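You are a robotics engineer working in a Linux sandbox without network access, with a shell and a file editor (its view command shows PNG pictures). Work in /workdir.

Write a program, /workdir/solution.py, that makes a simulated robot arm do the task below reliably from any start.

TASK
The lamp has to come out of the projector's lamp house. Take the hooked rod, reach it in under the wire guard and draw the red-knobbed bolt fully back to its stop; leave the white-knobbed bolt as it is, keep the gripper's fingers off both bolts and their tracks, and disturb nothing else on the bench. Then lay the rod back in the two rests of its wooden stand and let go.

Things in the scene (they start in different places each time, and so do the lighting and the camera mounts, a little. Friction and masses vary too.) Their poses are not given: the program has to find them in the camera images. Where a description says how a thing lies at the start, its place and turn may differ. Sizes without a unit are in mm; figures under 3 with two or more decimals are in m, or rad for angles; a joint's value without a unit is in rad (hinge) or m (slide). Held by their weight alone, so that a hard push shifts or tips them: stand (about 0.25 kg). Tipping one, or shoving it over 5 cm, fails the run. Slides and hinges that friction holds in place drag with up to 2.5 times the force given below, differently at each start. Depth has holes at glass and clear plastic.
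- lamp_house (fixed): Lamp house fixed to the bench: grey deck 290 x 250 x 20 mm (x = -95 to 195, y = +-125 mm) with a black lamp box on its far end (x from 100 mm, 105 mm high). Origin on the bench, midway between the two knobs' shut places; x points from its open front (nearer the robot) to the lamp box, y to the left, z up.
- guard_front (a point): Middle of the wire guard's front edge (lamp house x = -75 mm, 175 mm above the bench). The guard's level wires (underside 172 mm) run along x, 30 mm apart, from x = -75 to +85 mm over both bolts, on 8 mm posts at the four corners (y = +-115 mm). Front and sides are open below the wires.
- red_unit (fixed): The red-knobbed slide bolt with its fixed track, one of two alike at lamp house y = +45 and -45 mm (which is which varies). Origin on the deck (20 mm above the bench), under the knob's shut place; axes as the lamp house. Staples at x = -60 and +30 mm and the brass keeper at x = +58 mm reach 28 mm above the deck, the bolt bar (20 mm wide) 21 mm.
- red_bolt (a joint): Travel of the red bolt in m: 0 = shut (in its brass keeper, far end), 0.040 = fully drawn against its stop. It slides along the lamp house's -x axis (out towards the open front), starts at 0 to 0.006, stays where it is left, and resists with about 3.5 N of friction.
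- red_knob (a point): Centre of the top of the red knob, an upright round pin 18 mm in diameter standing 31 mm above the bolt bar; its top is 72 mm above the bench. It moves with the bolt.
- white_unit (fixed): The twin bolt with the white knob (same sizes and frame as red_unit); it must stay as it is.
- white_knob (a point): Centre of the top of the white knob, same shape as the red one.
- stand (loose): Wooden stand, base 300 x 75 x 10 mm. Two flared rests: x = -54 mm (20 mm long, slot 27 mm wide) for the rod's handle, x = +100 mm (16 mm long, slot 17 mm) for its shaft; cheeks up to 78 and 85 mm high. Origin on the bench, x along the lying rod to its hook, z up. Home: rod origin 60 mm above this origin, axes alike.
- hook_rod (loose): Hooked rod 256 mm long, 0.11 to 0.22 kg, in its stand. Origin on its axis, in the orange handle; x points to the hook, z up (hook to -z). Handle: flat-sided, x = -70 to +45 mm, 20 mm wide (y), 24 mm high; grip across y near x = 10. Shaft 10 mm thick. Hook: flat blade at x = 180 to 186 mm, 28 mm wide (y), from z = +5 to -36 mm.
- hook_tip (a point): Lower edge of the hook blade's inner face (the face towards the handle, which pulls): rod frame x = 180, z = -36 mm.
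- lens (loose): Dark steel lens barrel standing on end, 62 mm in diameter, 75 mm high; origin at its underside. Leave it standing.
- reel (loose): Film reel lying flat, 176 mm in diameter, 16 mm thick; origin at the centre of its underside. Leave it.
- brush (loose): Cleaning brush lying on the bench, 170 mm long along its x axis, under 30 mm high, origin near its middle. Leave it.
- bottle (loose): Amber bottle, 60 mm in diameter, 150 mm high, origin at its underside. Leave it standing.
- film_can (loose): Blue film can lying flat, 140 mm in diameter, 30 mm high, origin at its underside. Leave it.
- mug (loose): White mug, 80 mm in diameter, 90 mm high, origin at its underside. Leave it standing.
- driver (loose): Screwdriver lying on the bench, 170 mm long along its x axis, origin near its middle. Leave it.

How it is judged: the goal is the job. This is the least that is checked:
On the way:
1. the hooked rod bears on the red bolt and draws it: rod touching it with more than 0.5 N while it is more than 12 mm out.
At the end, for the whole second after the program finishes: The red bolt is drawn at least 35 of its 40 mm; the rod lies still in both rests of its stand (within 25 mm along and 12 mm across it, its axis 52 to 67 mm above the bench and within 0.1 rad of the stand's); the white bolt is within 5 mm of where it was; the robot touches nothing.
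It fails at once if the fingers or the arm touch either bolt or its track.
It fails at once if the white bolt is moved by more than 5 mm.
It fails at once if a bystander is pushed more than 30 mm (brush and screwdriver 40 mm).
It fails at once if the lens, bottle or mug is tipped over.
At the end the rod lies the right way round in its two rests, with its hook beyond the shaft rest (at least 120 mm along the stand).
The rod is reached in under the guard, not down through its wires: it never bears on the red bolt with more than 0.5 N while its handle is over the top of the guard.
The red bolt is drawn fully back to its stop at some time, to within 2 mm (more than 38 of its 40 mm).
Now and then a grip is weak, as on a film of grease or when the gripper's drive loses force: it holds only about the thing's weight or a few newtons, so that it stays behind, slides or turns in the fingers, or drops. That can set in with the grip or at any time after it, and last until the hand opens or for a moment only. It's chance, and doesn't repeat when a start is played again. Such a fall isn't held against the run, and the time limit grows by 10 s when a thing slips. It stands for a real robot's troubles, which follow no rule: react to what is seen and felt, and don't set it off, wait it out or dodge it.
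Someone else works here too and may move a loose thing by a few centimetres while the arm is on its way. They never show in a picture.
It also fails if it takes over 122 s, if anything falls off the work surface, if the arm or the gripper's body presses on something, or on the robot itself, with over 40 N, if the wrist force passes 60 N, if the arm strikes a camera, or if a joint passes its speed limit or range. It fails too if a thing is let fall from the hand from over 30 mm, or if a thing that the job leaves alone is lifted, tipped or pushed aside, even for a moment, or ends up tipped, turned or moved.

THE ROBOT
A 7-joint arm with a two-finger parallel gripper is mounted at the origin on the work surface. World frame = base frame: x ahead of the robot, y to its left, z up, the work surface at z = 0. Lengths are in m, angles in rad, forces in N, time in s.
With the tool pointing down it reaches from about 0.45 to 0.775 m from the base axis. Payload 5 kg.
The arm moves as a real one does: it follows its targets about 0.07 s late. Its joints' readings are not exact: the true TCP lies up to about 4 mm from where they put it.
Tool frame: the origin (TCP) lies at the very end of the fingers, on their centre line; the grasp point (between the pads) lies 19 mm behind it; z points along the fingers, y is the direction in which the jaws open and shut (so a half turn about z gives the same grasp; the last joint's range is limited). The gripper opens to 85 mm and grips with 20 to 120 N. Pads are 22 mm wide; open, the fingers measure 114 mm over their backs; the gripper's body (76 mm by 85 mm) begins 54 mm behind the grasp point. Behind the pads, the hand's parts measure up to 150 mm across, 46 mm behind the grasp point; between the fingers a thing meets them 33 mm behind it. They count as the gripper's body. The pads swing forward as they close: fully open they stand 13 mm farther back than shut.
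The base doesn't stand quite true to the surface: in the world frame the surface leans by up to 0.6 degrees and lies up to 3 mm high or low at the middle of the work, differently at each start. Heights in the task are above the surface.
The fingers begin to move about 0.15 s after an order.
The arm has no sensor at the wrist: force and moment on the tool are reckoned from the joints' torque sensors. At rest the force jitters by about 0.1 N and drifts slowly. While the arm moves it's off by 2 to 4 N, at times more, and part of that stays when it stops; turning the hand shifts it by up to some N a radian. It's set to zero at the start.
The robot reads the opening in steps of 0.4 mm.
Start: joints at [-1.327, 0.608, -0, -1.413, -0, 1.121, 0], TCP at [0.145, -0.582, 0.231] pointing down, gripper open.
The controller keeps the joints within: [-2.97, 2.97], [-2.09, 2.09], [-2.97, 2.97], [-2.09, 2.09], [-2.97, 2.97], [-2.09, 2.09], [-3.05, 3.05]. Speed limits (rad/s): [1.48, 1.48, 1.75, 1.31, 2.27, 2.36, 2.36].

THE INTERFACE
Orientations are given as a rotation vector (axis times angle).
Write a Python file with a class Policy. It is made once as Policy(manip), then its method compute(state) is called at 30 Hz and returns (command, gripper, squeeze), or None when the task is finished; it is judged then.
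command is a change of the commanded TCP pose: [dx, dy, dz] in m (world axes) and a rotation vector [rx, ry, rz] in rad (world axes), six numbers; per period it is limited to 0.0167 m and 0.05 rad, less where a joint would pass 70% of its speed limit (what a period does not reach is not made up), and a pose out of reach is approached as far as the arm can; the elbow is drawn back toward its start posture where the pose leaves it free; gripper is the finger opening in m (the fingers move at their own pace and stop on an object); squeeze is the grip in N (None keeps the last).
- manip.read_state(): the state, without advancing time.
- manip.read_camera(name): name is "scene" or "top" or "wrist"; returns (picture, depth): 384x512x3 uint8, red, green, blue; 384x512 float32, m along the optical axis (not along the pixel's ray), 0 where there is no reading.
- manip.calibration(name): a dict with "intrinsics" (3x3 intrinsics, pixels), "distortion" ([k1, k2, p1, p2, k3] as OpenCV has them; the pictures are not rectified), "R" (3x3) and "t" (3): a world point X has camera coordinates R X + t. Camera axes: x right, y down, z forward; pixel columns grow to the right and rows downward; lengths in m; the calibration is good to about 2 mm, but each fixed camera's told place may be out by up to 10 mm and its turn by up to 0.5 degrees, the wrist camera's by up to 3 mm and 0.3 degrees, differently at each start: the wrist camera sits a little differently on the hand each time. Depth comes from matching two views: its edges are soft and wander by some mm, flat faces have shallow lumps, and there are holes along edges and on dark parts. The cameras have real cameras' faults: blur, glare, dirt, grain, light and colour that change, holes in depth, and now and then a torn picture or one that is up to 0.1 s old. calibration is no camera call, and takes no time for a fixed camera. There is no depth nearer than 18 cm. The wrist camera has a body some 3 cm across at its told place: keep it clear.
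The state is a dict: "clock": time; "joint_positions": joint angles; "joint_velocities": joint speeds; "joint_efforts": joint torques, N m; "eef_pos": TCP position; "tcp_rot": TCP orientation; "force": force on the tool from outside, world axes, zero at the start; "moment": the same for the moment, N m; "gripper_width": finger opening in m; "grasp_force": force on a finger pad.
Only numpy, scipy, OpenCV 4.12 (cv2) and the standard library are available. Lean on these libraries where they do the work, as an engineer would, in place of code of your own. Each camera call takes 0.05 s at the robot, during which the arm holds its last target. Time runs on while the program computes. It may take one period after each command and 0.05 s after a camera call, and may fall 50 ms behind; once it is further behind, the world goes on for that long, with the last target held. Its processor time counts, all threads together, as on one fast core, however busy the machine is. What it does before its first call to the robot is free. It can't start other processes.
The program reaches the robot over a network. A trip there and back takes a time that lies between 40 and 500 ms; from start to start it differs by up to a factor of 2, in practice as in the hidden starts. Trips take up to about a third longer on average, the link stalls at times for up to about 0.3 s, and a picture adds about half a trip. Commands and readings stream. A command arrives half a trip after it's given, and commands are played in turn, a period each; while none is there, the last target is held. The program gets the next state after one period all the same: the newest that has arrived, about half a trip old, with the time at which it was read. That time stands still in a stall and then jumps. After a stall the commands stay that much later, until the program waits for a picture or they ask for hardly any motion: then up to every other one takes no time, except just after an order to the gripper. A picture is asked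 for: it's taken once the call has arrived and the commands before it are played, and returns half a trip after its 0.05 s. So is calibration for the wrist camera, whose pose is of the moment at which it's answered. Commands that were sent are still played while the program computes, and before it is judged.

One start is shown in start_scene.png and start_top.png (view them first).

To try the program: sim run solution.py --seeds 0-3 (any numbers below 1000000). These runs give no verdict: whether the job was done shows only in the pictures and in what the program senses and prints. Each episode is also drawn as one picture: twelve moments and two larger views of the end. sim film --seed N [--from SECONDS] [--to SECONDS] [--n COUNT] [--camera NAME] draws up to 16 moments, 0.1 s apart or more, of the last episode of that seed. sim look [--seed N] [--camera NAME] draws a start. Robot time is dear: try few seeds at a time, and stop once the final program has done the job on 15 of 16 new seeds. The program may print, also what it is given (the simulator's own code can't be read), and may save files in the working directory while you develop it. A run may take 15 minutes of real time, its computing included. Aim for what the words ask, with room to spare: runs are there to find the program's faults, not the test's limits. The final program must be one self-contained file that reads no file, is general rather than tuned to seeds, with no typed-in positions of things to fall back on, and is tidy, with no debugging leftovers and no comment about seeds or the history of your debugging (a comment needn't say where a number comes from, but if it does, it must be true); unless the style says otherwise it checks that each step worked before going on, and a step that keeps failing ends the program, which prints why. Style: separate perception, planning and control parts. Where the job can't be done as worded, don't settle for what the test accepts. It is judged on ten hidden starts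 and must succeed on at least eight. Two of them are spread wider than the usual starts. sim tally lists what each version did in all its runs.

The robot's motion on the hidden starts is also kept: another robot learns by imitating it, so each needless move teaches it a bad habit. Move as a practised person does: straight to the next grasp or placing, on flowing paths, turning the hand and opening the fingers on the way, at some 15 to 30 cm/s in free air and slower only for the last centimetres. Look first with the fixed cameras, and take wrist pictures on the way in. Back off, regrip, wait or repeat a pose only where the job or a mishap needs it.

View /workdir/start_scene.png

View /workdir/start_top.png

```bash
cd /workdir; ls -la; sim --help; sim run --help; sim look --help; sim film --help; nproc; python3 -c "import cv2,scipy,numpy;print(cv2.__version__,scipy.__version__,numpy.__version__)"; pip list 2>/dev/null
```

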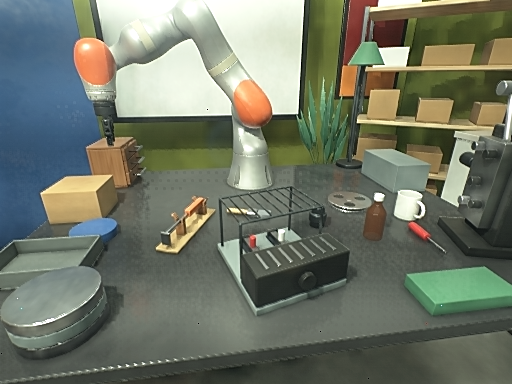

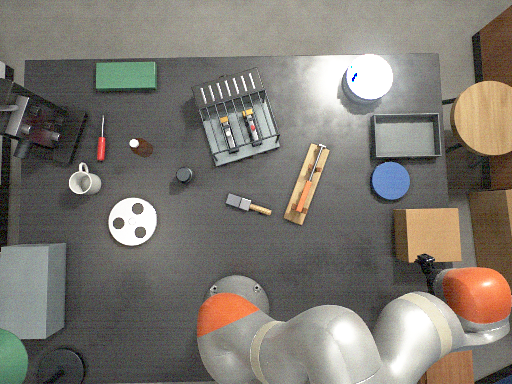

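```text
total 680
drwxr-xr-x  3 agent agent   4096 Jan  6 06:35 .
drwxr-xr-x 23 root  root    4096 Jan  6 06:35 ..
drwxr-xr-x  2 agent agent   4096 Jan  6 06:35 pics
-rw-r--r--  1 agent agent 273928 Jan  1  1970 start_scene.png
-rw-r--r--  1 agent agent 407798 Jan  1  1970 start_top.png
usage: sim [-h] {run,look,film,tally} ...

positional arguments:
  {run,look,film,tally}

options:
  -h, --help            show this help message and exit
usage: sim run [-h] [--seeds SEEDS] [--film] program

positional arguments:
  program

options:
  -h, --help     show this help message and exit
  --seeds SEEDS
  --film
usage: sim look [-h] [--seed SEED] [--camera CAMERA]

options:
  -h, --help       show this help message and exit
  --seed SEED
  --camera CAMERA
usage: sim film [-h] [--seed SEED] [--from START] [--to STOP] [--n N]
                [--camera CAMERA]

options:
  -h, --help       show this help message and exit
  --seed SEED
  --from START
  --to STOP
  --n N
  --camera CAMERA
4
4.12.0 1.16.1 2.3.5
```

```bash
cd /workdir; mkdir -p data; cat > grab.py <<'E'
import numpy as np, pickle, time, os
class Policy:
    def __init__(s, m):
        s.m=m
    def compute(s, st):
        d={'state':st}
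        for n in ('top','scene','wrist'):
            t=s.m.read_state()['clock']
            d[n]=s.m.read_camera(n)+(s.m.calibration(n),)
            print(n,t,s.m.read_state()['clock'])
        d['top2']=s.m.read_camera('top')
        k=len([f for f in os.listdir('data') if f.startswith('start')])
        pickle.dump(d,open('data/start%02d.pkl'%k,'wb'))
        if k==0:
            print(st)
            for n in ('top','scene','wrist'): print(d[n][2])
        return None
E
sim run grab.py --seeds 0-0; ls data pics
```

```text
seed 0: ran (4.73 s)
  peaks (forces smoothed over 0.04 s; joint_speed as a share of its limit): {'wrist_N': 0.03, 'joint_speed': 0.0}
  printed:
    top 0.0 0.5083
    scene 0.5083 1.25
    wrist 1.25 2.4667
    {'clock': 0.0, 'joint_positions': array([-1.32702577e+00,  6.07785749e-01,  4.91995087e-05, -1.41318986e+00,
           -8.06502240e-08,  1.12053375e+00,  4.85052944e-05]), 'joint_velocities': array([-0.00350894, -0.00132771, -0.00297001,  0.00018099,  0.00183558,
            0.00526708,  0.00056587]), 'joint_efforts': array([-6.32012216e-02, -5.79857667e+01, -5.24764759e-01,  2.38957291e+01,
           -6.49788392e-01, -4.97908309e-03,  5.61489145e-03]), 'eef_pos': array([ 0.14484845, -0.58226781,  0.2313333 ]), 'tcp_rot': array([ 2.47502127e+00, -1.93486190e+00,  1.30182402e-04]), 'force': array([0., 0., 0.]), 'moment': array([-0.00331631, -0.00214511, -0.00498826]), 'grasp_force': 0.0, 'gripper_width': 0.085426}
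    {'intrinsics': array([[391.672,   0.   , 253.028],
           [  0.   , 391.672, 173.652],
           [  0.   ,   0.   ,   1.   ]]), 'distortion': array([0., 0., 0., 0., 0.]), 'R': array([[-0.01018787, -0.99993857, -0.00436604],
           [-0.99499079,  0.01057149, -0.09940611],
           [ 0.09944615,  0.00333143, -0.99503737]]), 't': array([-0.06255097,  0.50970475,  1.40149737])}
    {'intrinsics': array([[278.93333333,   0.        , 255.76666667],
           [  0.        , 278.93333333, 191.76666667],
           [  0.        ,   0.        ,   1.        ]]), 'distortion': array([0., 0., 0., 0., 0.]), 'R': array([[ 0.1429714 ,  0.98963109,  0.01376509],
           [ 0.39960519, -0.04499559, -0.91558238],
           [-0.90546942,  0.13640269, -0.4018948 ]]), 't': array([-0.01713379, -0.08237531,  1.41049236])}
    {'intrinsics': array([[345.92,   0.  , 256.3 ],
           [  0.  , 345.76, 191.82],
           [  0.  ,   0.  ,   1.  ]]), 'distortion': array([-0.028 ,  0.0185,  0.    ,  0.    ,  0.    ]), 'R': array([[-9.70464811e-01, -2.41242702e-01,  9.36923816e-05],
           [-2.28257676e-01,  9.18354553e-01,  3.23300709e-01],
           [-7.80799793e-02,  3.13730576e-01, -9.46296276e-01]]), 't': array([-0.02498943,  0.5245498 ,  0.57386025])}
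1 run
data:
start00.pkl

pics:
```

```bash
cd /workdir; sim run grab.py --seeds 1-9 | grep -v peaks; ls . data pics; sim tally
```

```text
seed 1: ran (3.33 s)
  printed:
    top 0.0 0.3
    scene 0.3 0.6667
    wrist 0.6667 1.4667
seed 2: ran (3.69 s)
  printed:
    top 0.0 0.3167
    scene 0.3167 0.85
    wrist 0.85 1.7
seed 3: ran (3.46 s)
  printed:
    top 0.0 0.3417
    scene 0.3417 0.7667
    wrist 0.7667 1.575
seed 4: ran (3.69 s)
  printed:
    top 0.0 0.3833
    scene 0.3833 0.925
    wrist 0.925 1.7167
seed 5: ran (3.52 s)
  printed:
    top 0.0 0.45
    scene 0.45 0.925
    wrist 0.925 1.6333
seed 6: ran (3.87 s)
  printed:
    top 0.0 0.375
    scene 0.375 0.95
    wrist 0.95 1.8667
seed 7: ran (3.97 s)
  printed:
    top 0.0 0.4417
    scene 0.4417 1.0333
    wrist 1.0333 1.9833
seed 8: ran (3.31 s)
  printed:
    top 0.0 0.35
    scene 0.35 0.7917
    wrist 0.7917 1.475
seed 9: ran (3.48 s)
  printed:
    top 0.0 0.3583
    scene 0.3583 0.8083
    wrist 0.8083 1.525
9 run
.:
data
grab.py
pics
start_scene.png
start_top.png

data:
start00.pkl
start01.pkl
start02.pkl
start03.pkl
start04.pkl
start05.pkl
start06.pkl
start07.pkl
start08.pkl
start09.pkl

pics:
version 1, grab.py: 10 runs, on seeds 0-9; peak wrist force 0 N, highest fall 0 mm, largest shift of a thing to be left alone 0 mm
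The program as it stands hasn't run.
```

```bash
cd /workdir; cat > v1.py <<'E'
import pickle,numpy as np,cv2
D=[pickle.load(open('data/start%02d.pkl'%k,'rb')) for k in range(10)]
for n in ('top','scene'):
    ims=[d[n][0][...,::-1] for d in D[1:]]
    cv2.imwrite('pics/all_%s.png'%n,np.vstack([np.hstack(ims[i*3:i*3+3]) for i in range(3)]))
for d in D: 
    for n in ('top','scene'):
        c=d[n][2];print(n,(-c['R'].T@c['t']).round(3),c['intrinsics'][0,0],c['distortion'])
d=D[0];c=d['wrist'][2]
from scipy.spatial.transform import Rotation as R
for d in D[:4]:
    c=d['wrist'][2];Rt=R.from_rotvec(d['state']['tcp_rot']).as_matrix()
    print(Rt.T@(-c['R'].T@c['t']-d['state']['eef_pos']));print((Rt.T@c['R'].T).round(4))
d=D[0]
def hm(n):
    im,z,c=d[n];K=c['intrinsics'];v,u=np.mgrid[:384,:512]
    P=np.stack([(u-K[0,2])/K[0,0]*z,(v-K[1,2])/K[1,1]*z,z],-1);W=(P-c['t'])@c['R']
    h=cv2.applyColorMap(np.clip((W[...,2]+.02)/.2*255,0,255).astype(np.uint8),cv2.COLORMAP_TURBO);h[z==0]=0
    return np.hstack([im[...,::-1],h])
cv2.imwrite('pics/d.png',np.vstack([cv2.resize(hm('top')[50:250].reshape(200,2,512,3)[:,:,160:360].reshape(200,400,3),None,fx=3.5,fy=3.5,interpolation=0),cv2.resize(hm('scene')[170:330].reshape(160,2,512,3)[:,:,150:350].reshape(160,400,3),None,fx=3.5,fy=3.5,interpolation=0)]))
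cv2.imwrite('pics/w.png',hm('wrist'))
E
python3 v1.py
```

View /workdir/pics/all_top.png

View /workdir/pics/all_scene.png

View /workdir/pics/d.png

View /workdir/pics/w.png

```text
top [ 0.367 -0.073  1.445] 391.672 [0. 0. 0. 0. 0.]
scene [ 1.313 -0.179  0.492] 278.93333333333334 [0. 0. 0. 0. 0.]
top [ 0.357 -0.052  1.461] 391.672 [0. 0. 0. 0. 0.]
scene [ 1.321 -0.196  0.441] 278.93333333333334 [0. 0. 0. 0. 0.]
top [ 0.357 -0.058  1.466] 391.672 [0. 0. 0. 0. 0.]
scene [ 1.326 -0.183  0.479] 278.93333333333334 [0. 0. 0. 0. 0.]
top [ 0.357 -0.048  1.469] 391.672 [0. 0. 0. 0. 0.]
scene [ 1.33  -0.17   0.472] 278.93333333333334 [0. 0. 0. 0. 0.]
top [ 0.355 -0.064  1.466] 391.672 [0. 0. 0. 0. 0.]
scene [ 1.331 -0.157  0.474] 278.93333333333334 [0. 0. 0. 0. 0.]
top [ 0.357 -0.054  1.45 ] 391.672 [0. 0. 0. 0. 0.]
scene [ 1.321 -0.19   0.472] 278.93333333333334 [0. 0. 0. 0. 0.]
top [ 0.383 -0.046  1.46 ] 391.672 [0. 0. 0. 0. 0.]
scene [ 1.35  -0.174  0.445] 278.93333333333334 [0. 0. 0. 0. 0.]
top [ 0.392 -0.069  1.459] 391.672 [0. 0. 0. 0. 0.]
scene [ 1.318 -0.18   0.478] 278.93333333333334 [0. 0. 0. 0. 0.]
top [ 0.333 -0.076  1.446] 391.672 [0. 0. 0. 0. 0.]
scene [ 1.303 -0.194  0.452] 278.93333333333334 [0. 0. 0. 0. 0.]
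top [ 0.369 -0.047  1.467] 391.672 [0. 0. 0. 0. 0.]
scene [ 1.321 -0.166  0.455] 278.93333333333334 [0. 0. 0. 0. 0.]
[ 0.08190382  0.02506244 -0.14211742]
[[-1.000e-04 -9.463e-01 -3.234e-01]
 [ 1.000e+00 -1.000e-04  1.000e-04]
 [-1.000e-04 -3.234e-01  9.463e-01]]
[ 0.0819251   0.0250641  -0.14215351]
[[-2.000e-04 -9.463e-01 -3.232e-01]
 [ 1.000e+00 -2.000e-04  0.000e+00]
 [-1.000e-04 -3.232e-01  9.463e-01]]
[ 0.08191709  0.02507022 -0.14213979]
[[-1.000e-04 -9.463e-01 -3.233e-01]
 [ 1.000e+00 -2.000e-04  1.000e-04]
 [-1.000e-04 -3.233e-01  9.463e-01]]
[ 0.08192119  0.02510119 -0.14214131]
[[-2.000e-04 -9.463e-01 -3.232e-01]
 [ 1.000e+00 -2.000e-04  0.000e+00]
 [-1.000e-04 -3.232e-01  9.463e-01]]
```

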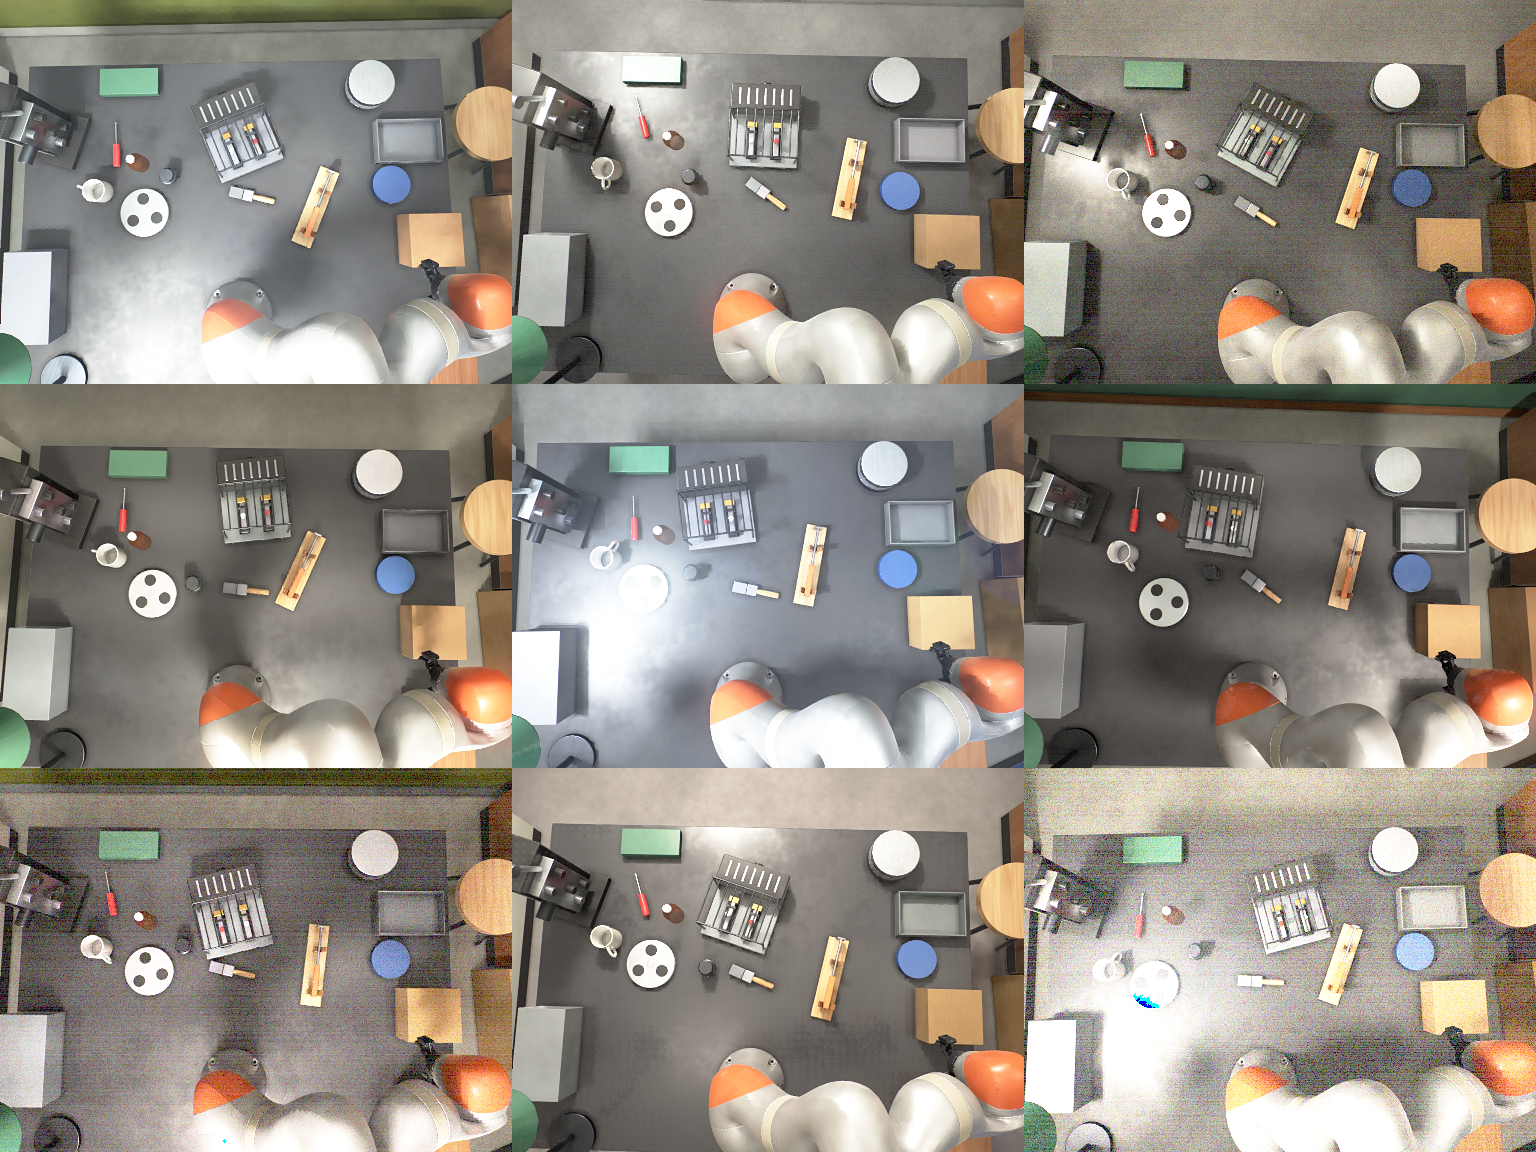

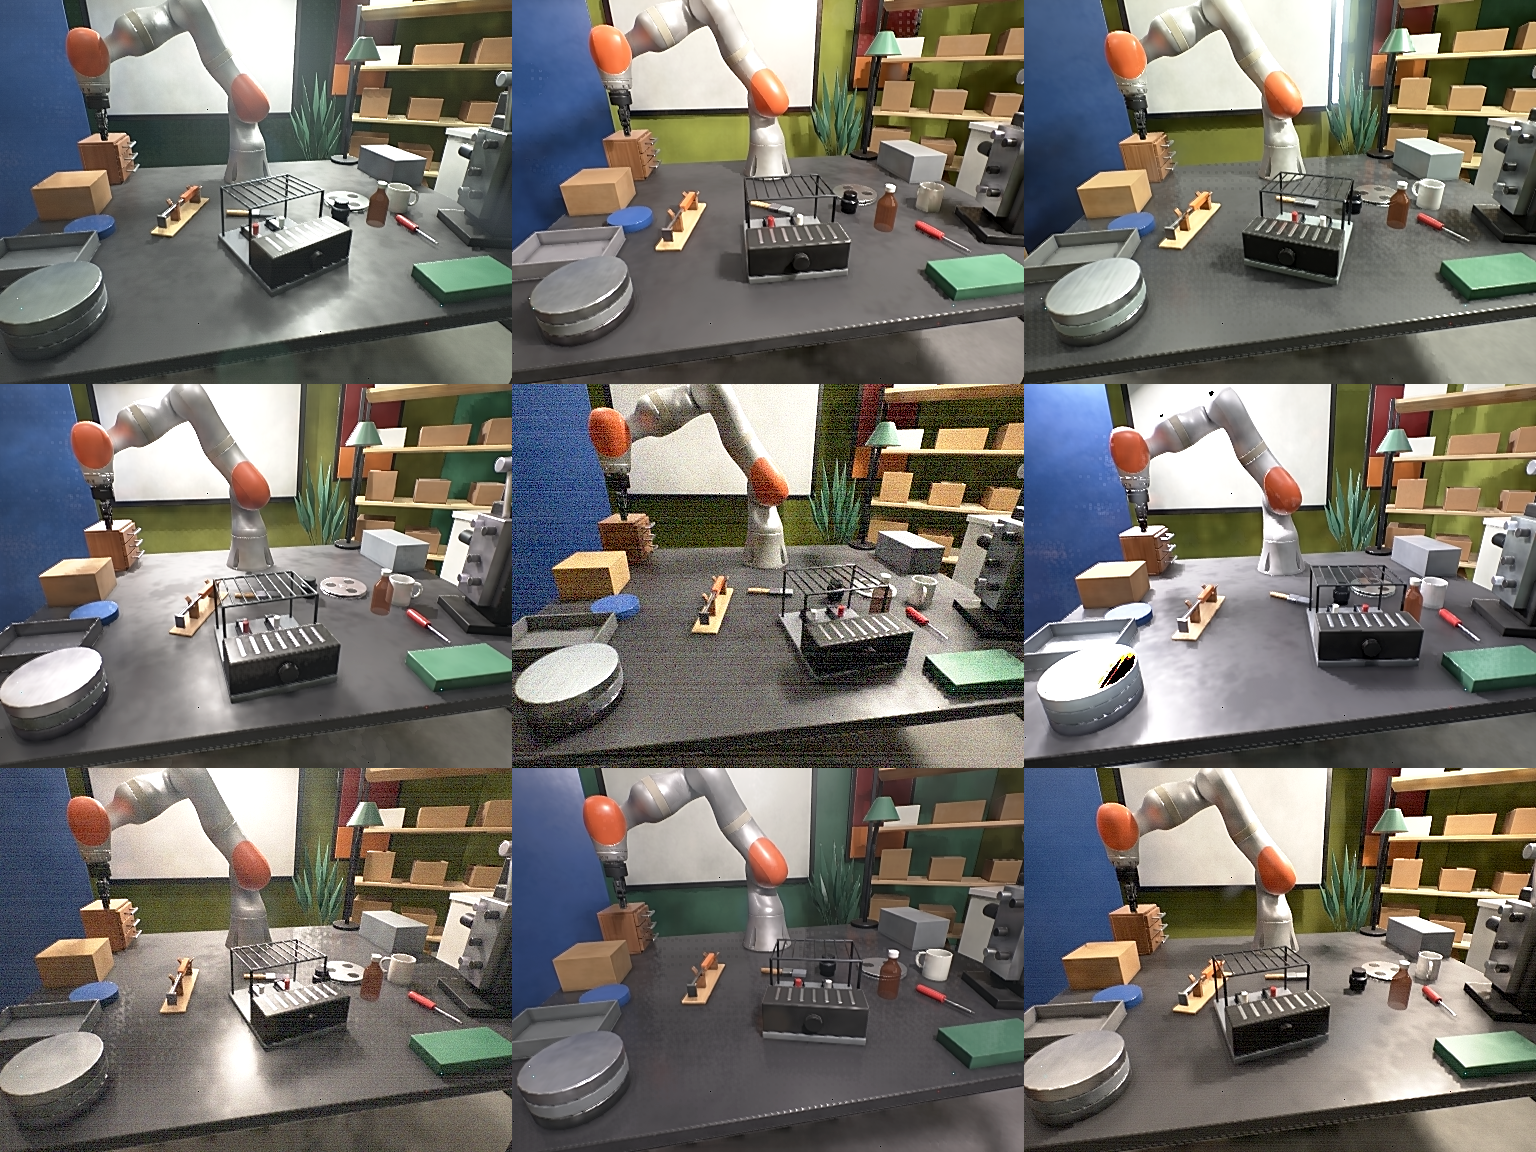

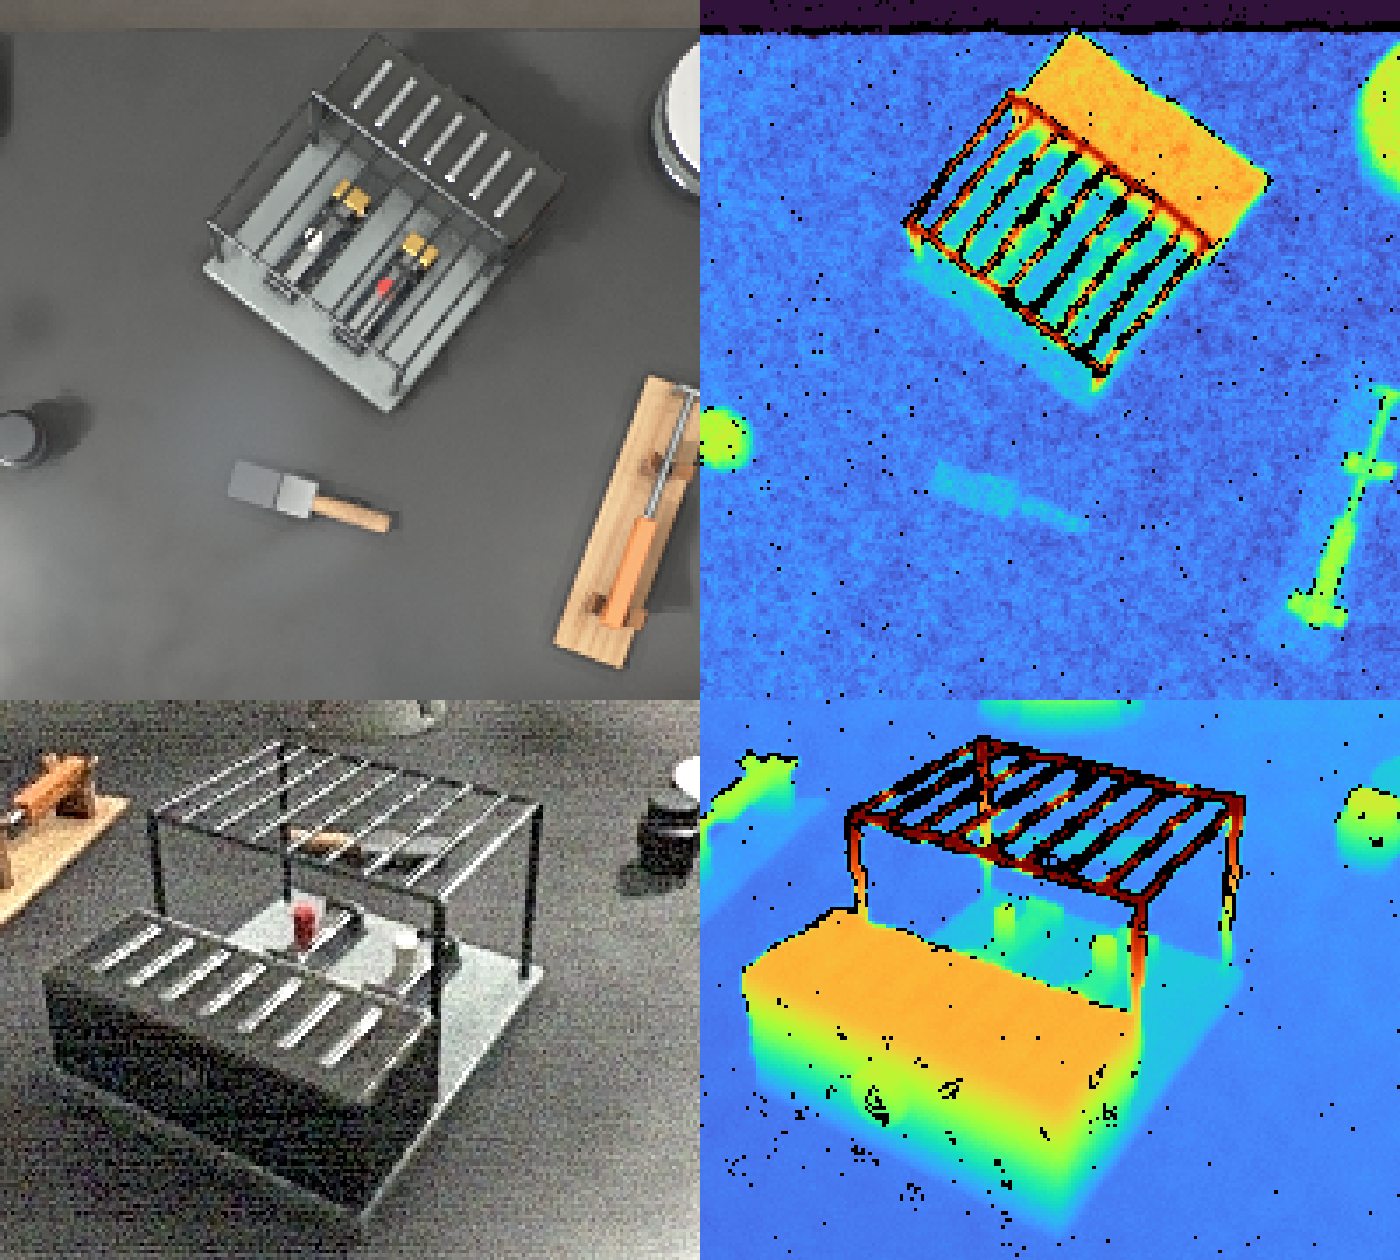

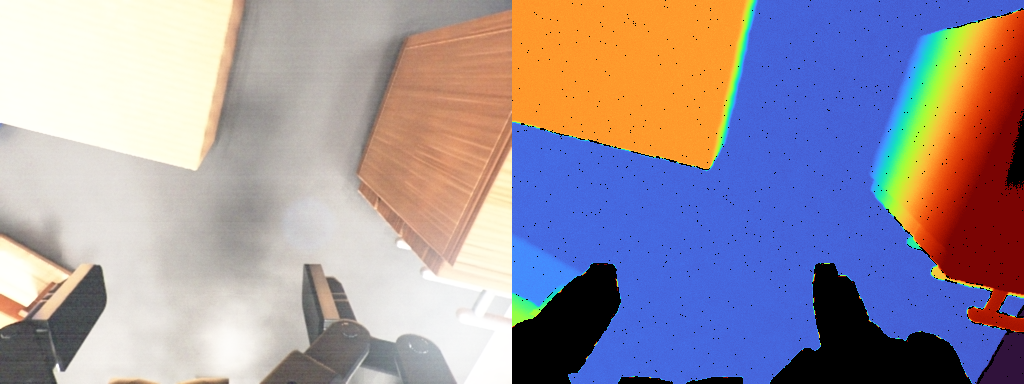

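```bash
cd /workdir; cat > v2.py <<'E'
import pickle,numpy as np,cv2
from scipy.optimize import least_squares
D=[pickle.load(open('data/start%02d.pkl'%k,'rb')) for k in range(10)]
def cloud(f):
    im,z,c=f;K=c['intrinsics'];v,u=np.mgrid[:384,:512]
    P=np.stack([(u-K[0,2])/K[0,0]*z,(v-K[1,2])/K[1,1]*z,z],-1);return ((P-c['t'])@c['R'])[z>0],im[z>0]
for d in D:
    P,C=cloud(d['top'])
    m=(abs(P[:,2])<.025)&(P[:,0]>.2)&(P[:,0]<.9)&(abs(P[:,1])<.6)
    Q=P[m][::7];A=np.c_[Q[:,:2]-[.55,0],np.ones(len(Q))]
    p=least_squares(lambda p:A@p-Q[:,2],[0,0,0],loss='cauchy',f_scale=.002).x
    h=P[:,2]-(np.c_[P[:,:2]-[.55,0],np.ones(len(P))]@p)
    print('plane',p.round(4),np.median(abs(A@p-Q[:,2])).round(4))
    for lo,hi,k in((.115,.135,5),(.04,.1,1)):
        m=(h>lo)&(h<hi)
        g=np.zeros((300,400),np.uint8);i=((P[m,0])/.004).astype(int);j=((P[m,1]+.8)/.004).astype(int);ok=(i>=0)&(i<300)&(j>=0)&(j<400);g[i[ok],j[ok]]=1
        g=cv2.morphologyEx(g,cv2.MORPH_CLOSE,np.ones((3,3)));g=cv2.morphologyEx(g,cv2.MORPH_OPEN,np.ones((k,k)))
        for c in cv2.findContours(g,cv2.RETR_EXTERNAL,cv2.CHAIN_APPROX_NONE)[0]:
            (y,x),(a,b),t=cv2.minAreaRect(c)
            if 50<max(a,b)<72 and min(a,b)<30: print('  ',lo,round(x*.004,3),round(y*.004-.8,3),round(a*4),round(b*4),round(t))
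E
python3 v2.py
```

```text
plane [-0.0016  0.0066  0.011 ] 0.0033
   0.04 0.426 -0.403 61 257 24
plane [-0.0123  0.0064 -0.0024] 0.004
   0.04 0.762 0.05 93 265 70
   0.04 0.382 -0.289 64 254 27
   0.04 0.122 0.633 245 24 87
plane [ 0.008  -0.003   0.0057] 0.0036
   0.04 0.768 -0.042 262 104 2
   0.04 0.485 -0.364 58 257 11
   0.04 0.131 0.61 257 62 77
plane [0.0051 0.0079 0.005 ] 0.0038
   0.04 0.478 -0.374 60 260 16
plane [-0.0091 -0.0018 -0.0066] 0.0039
   0.04 0.837 -0.034 101 264 81
   0.04 0.475 -0.235 57 261 27
   0.04 0.122 0.622 244 20 88
plane [-0.0019  0.0094 -0.0022] 0.0039
   0.04 0.798 0.143 97 235 78
   0.04 0.48 -0.233 61 261 8
   0.04 0.143 0.628 276 106 68
plane [-0.0043 -0.0017  0.0056] 0.0037
   0.04 0.486 -0.349 55 256 15
   0.04 0.064 -0.019 217 83 13
plane [-0.0055 -0.0046  0.0039] 0.0037
   0.04 0.44 -0.31 59 254 9
   0.04 0.062 -0.023 203 84 13
plane [0.0107 0.0069 0.002 ] 0.0038
   0.04 0.784 0.049 90 216 82
   0.04 0.396 -0.289 59 253 10
   0.04 0.125 0.611 248 43 83
plane [-0.0052 -0.0054 -0.0008] 0.0039
   0.04 0.447 -0.3 58 257 18
```

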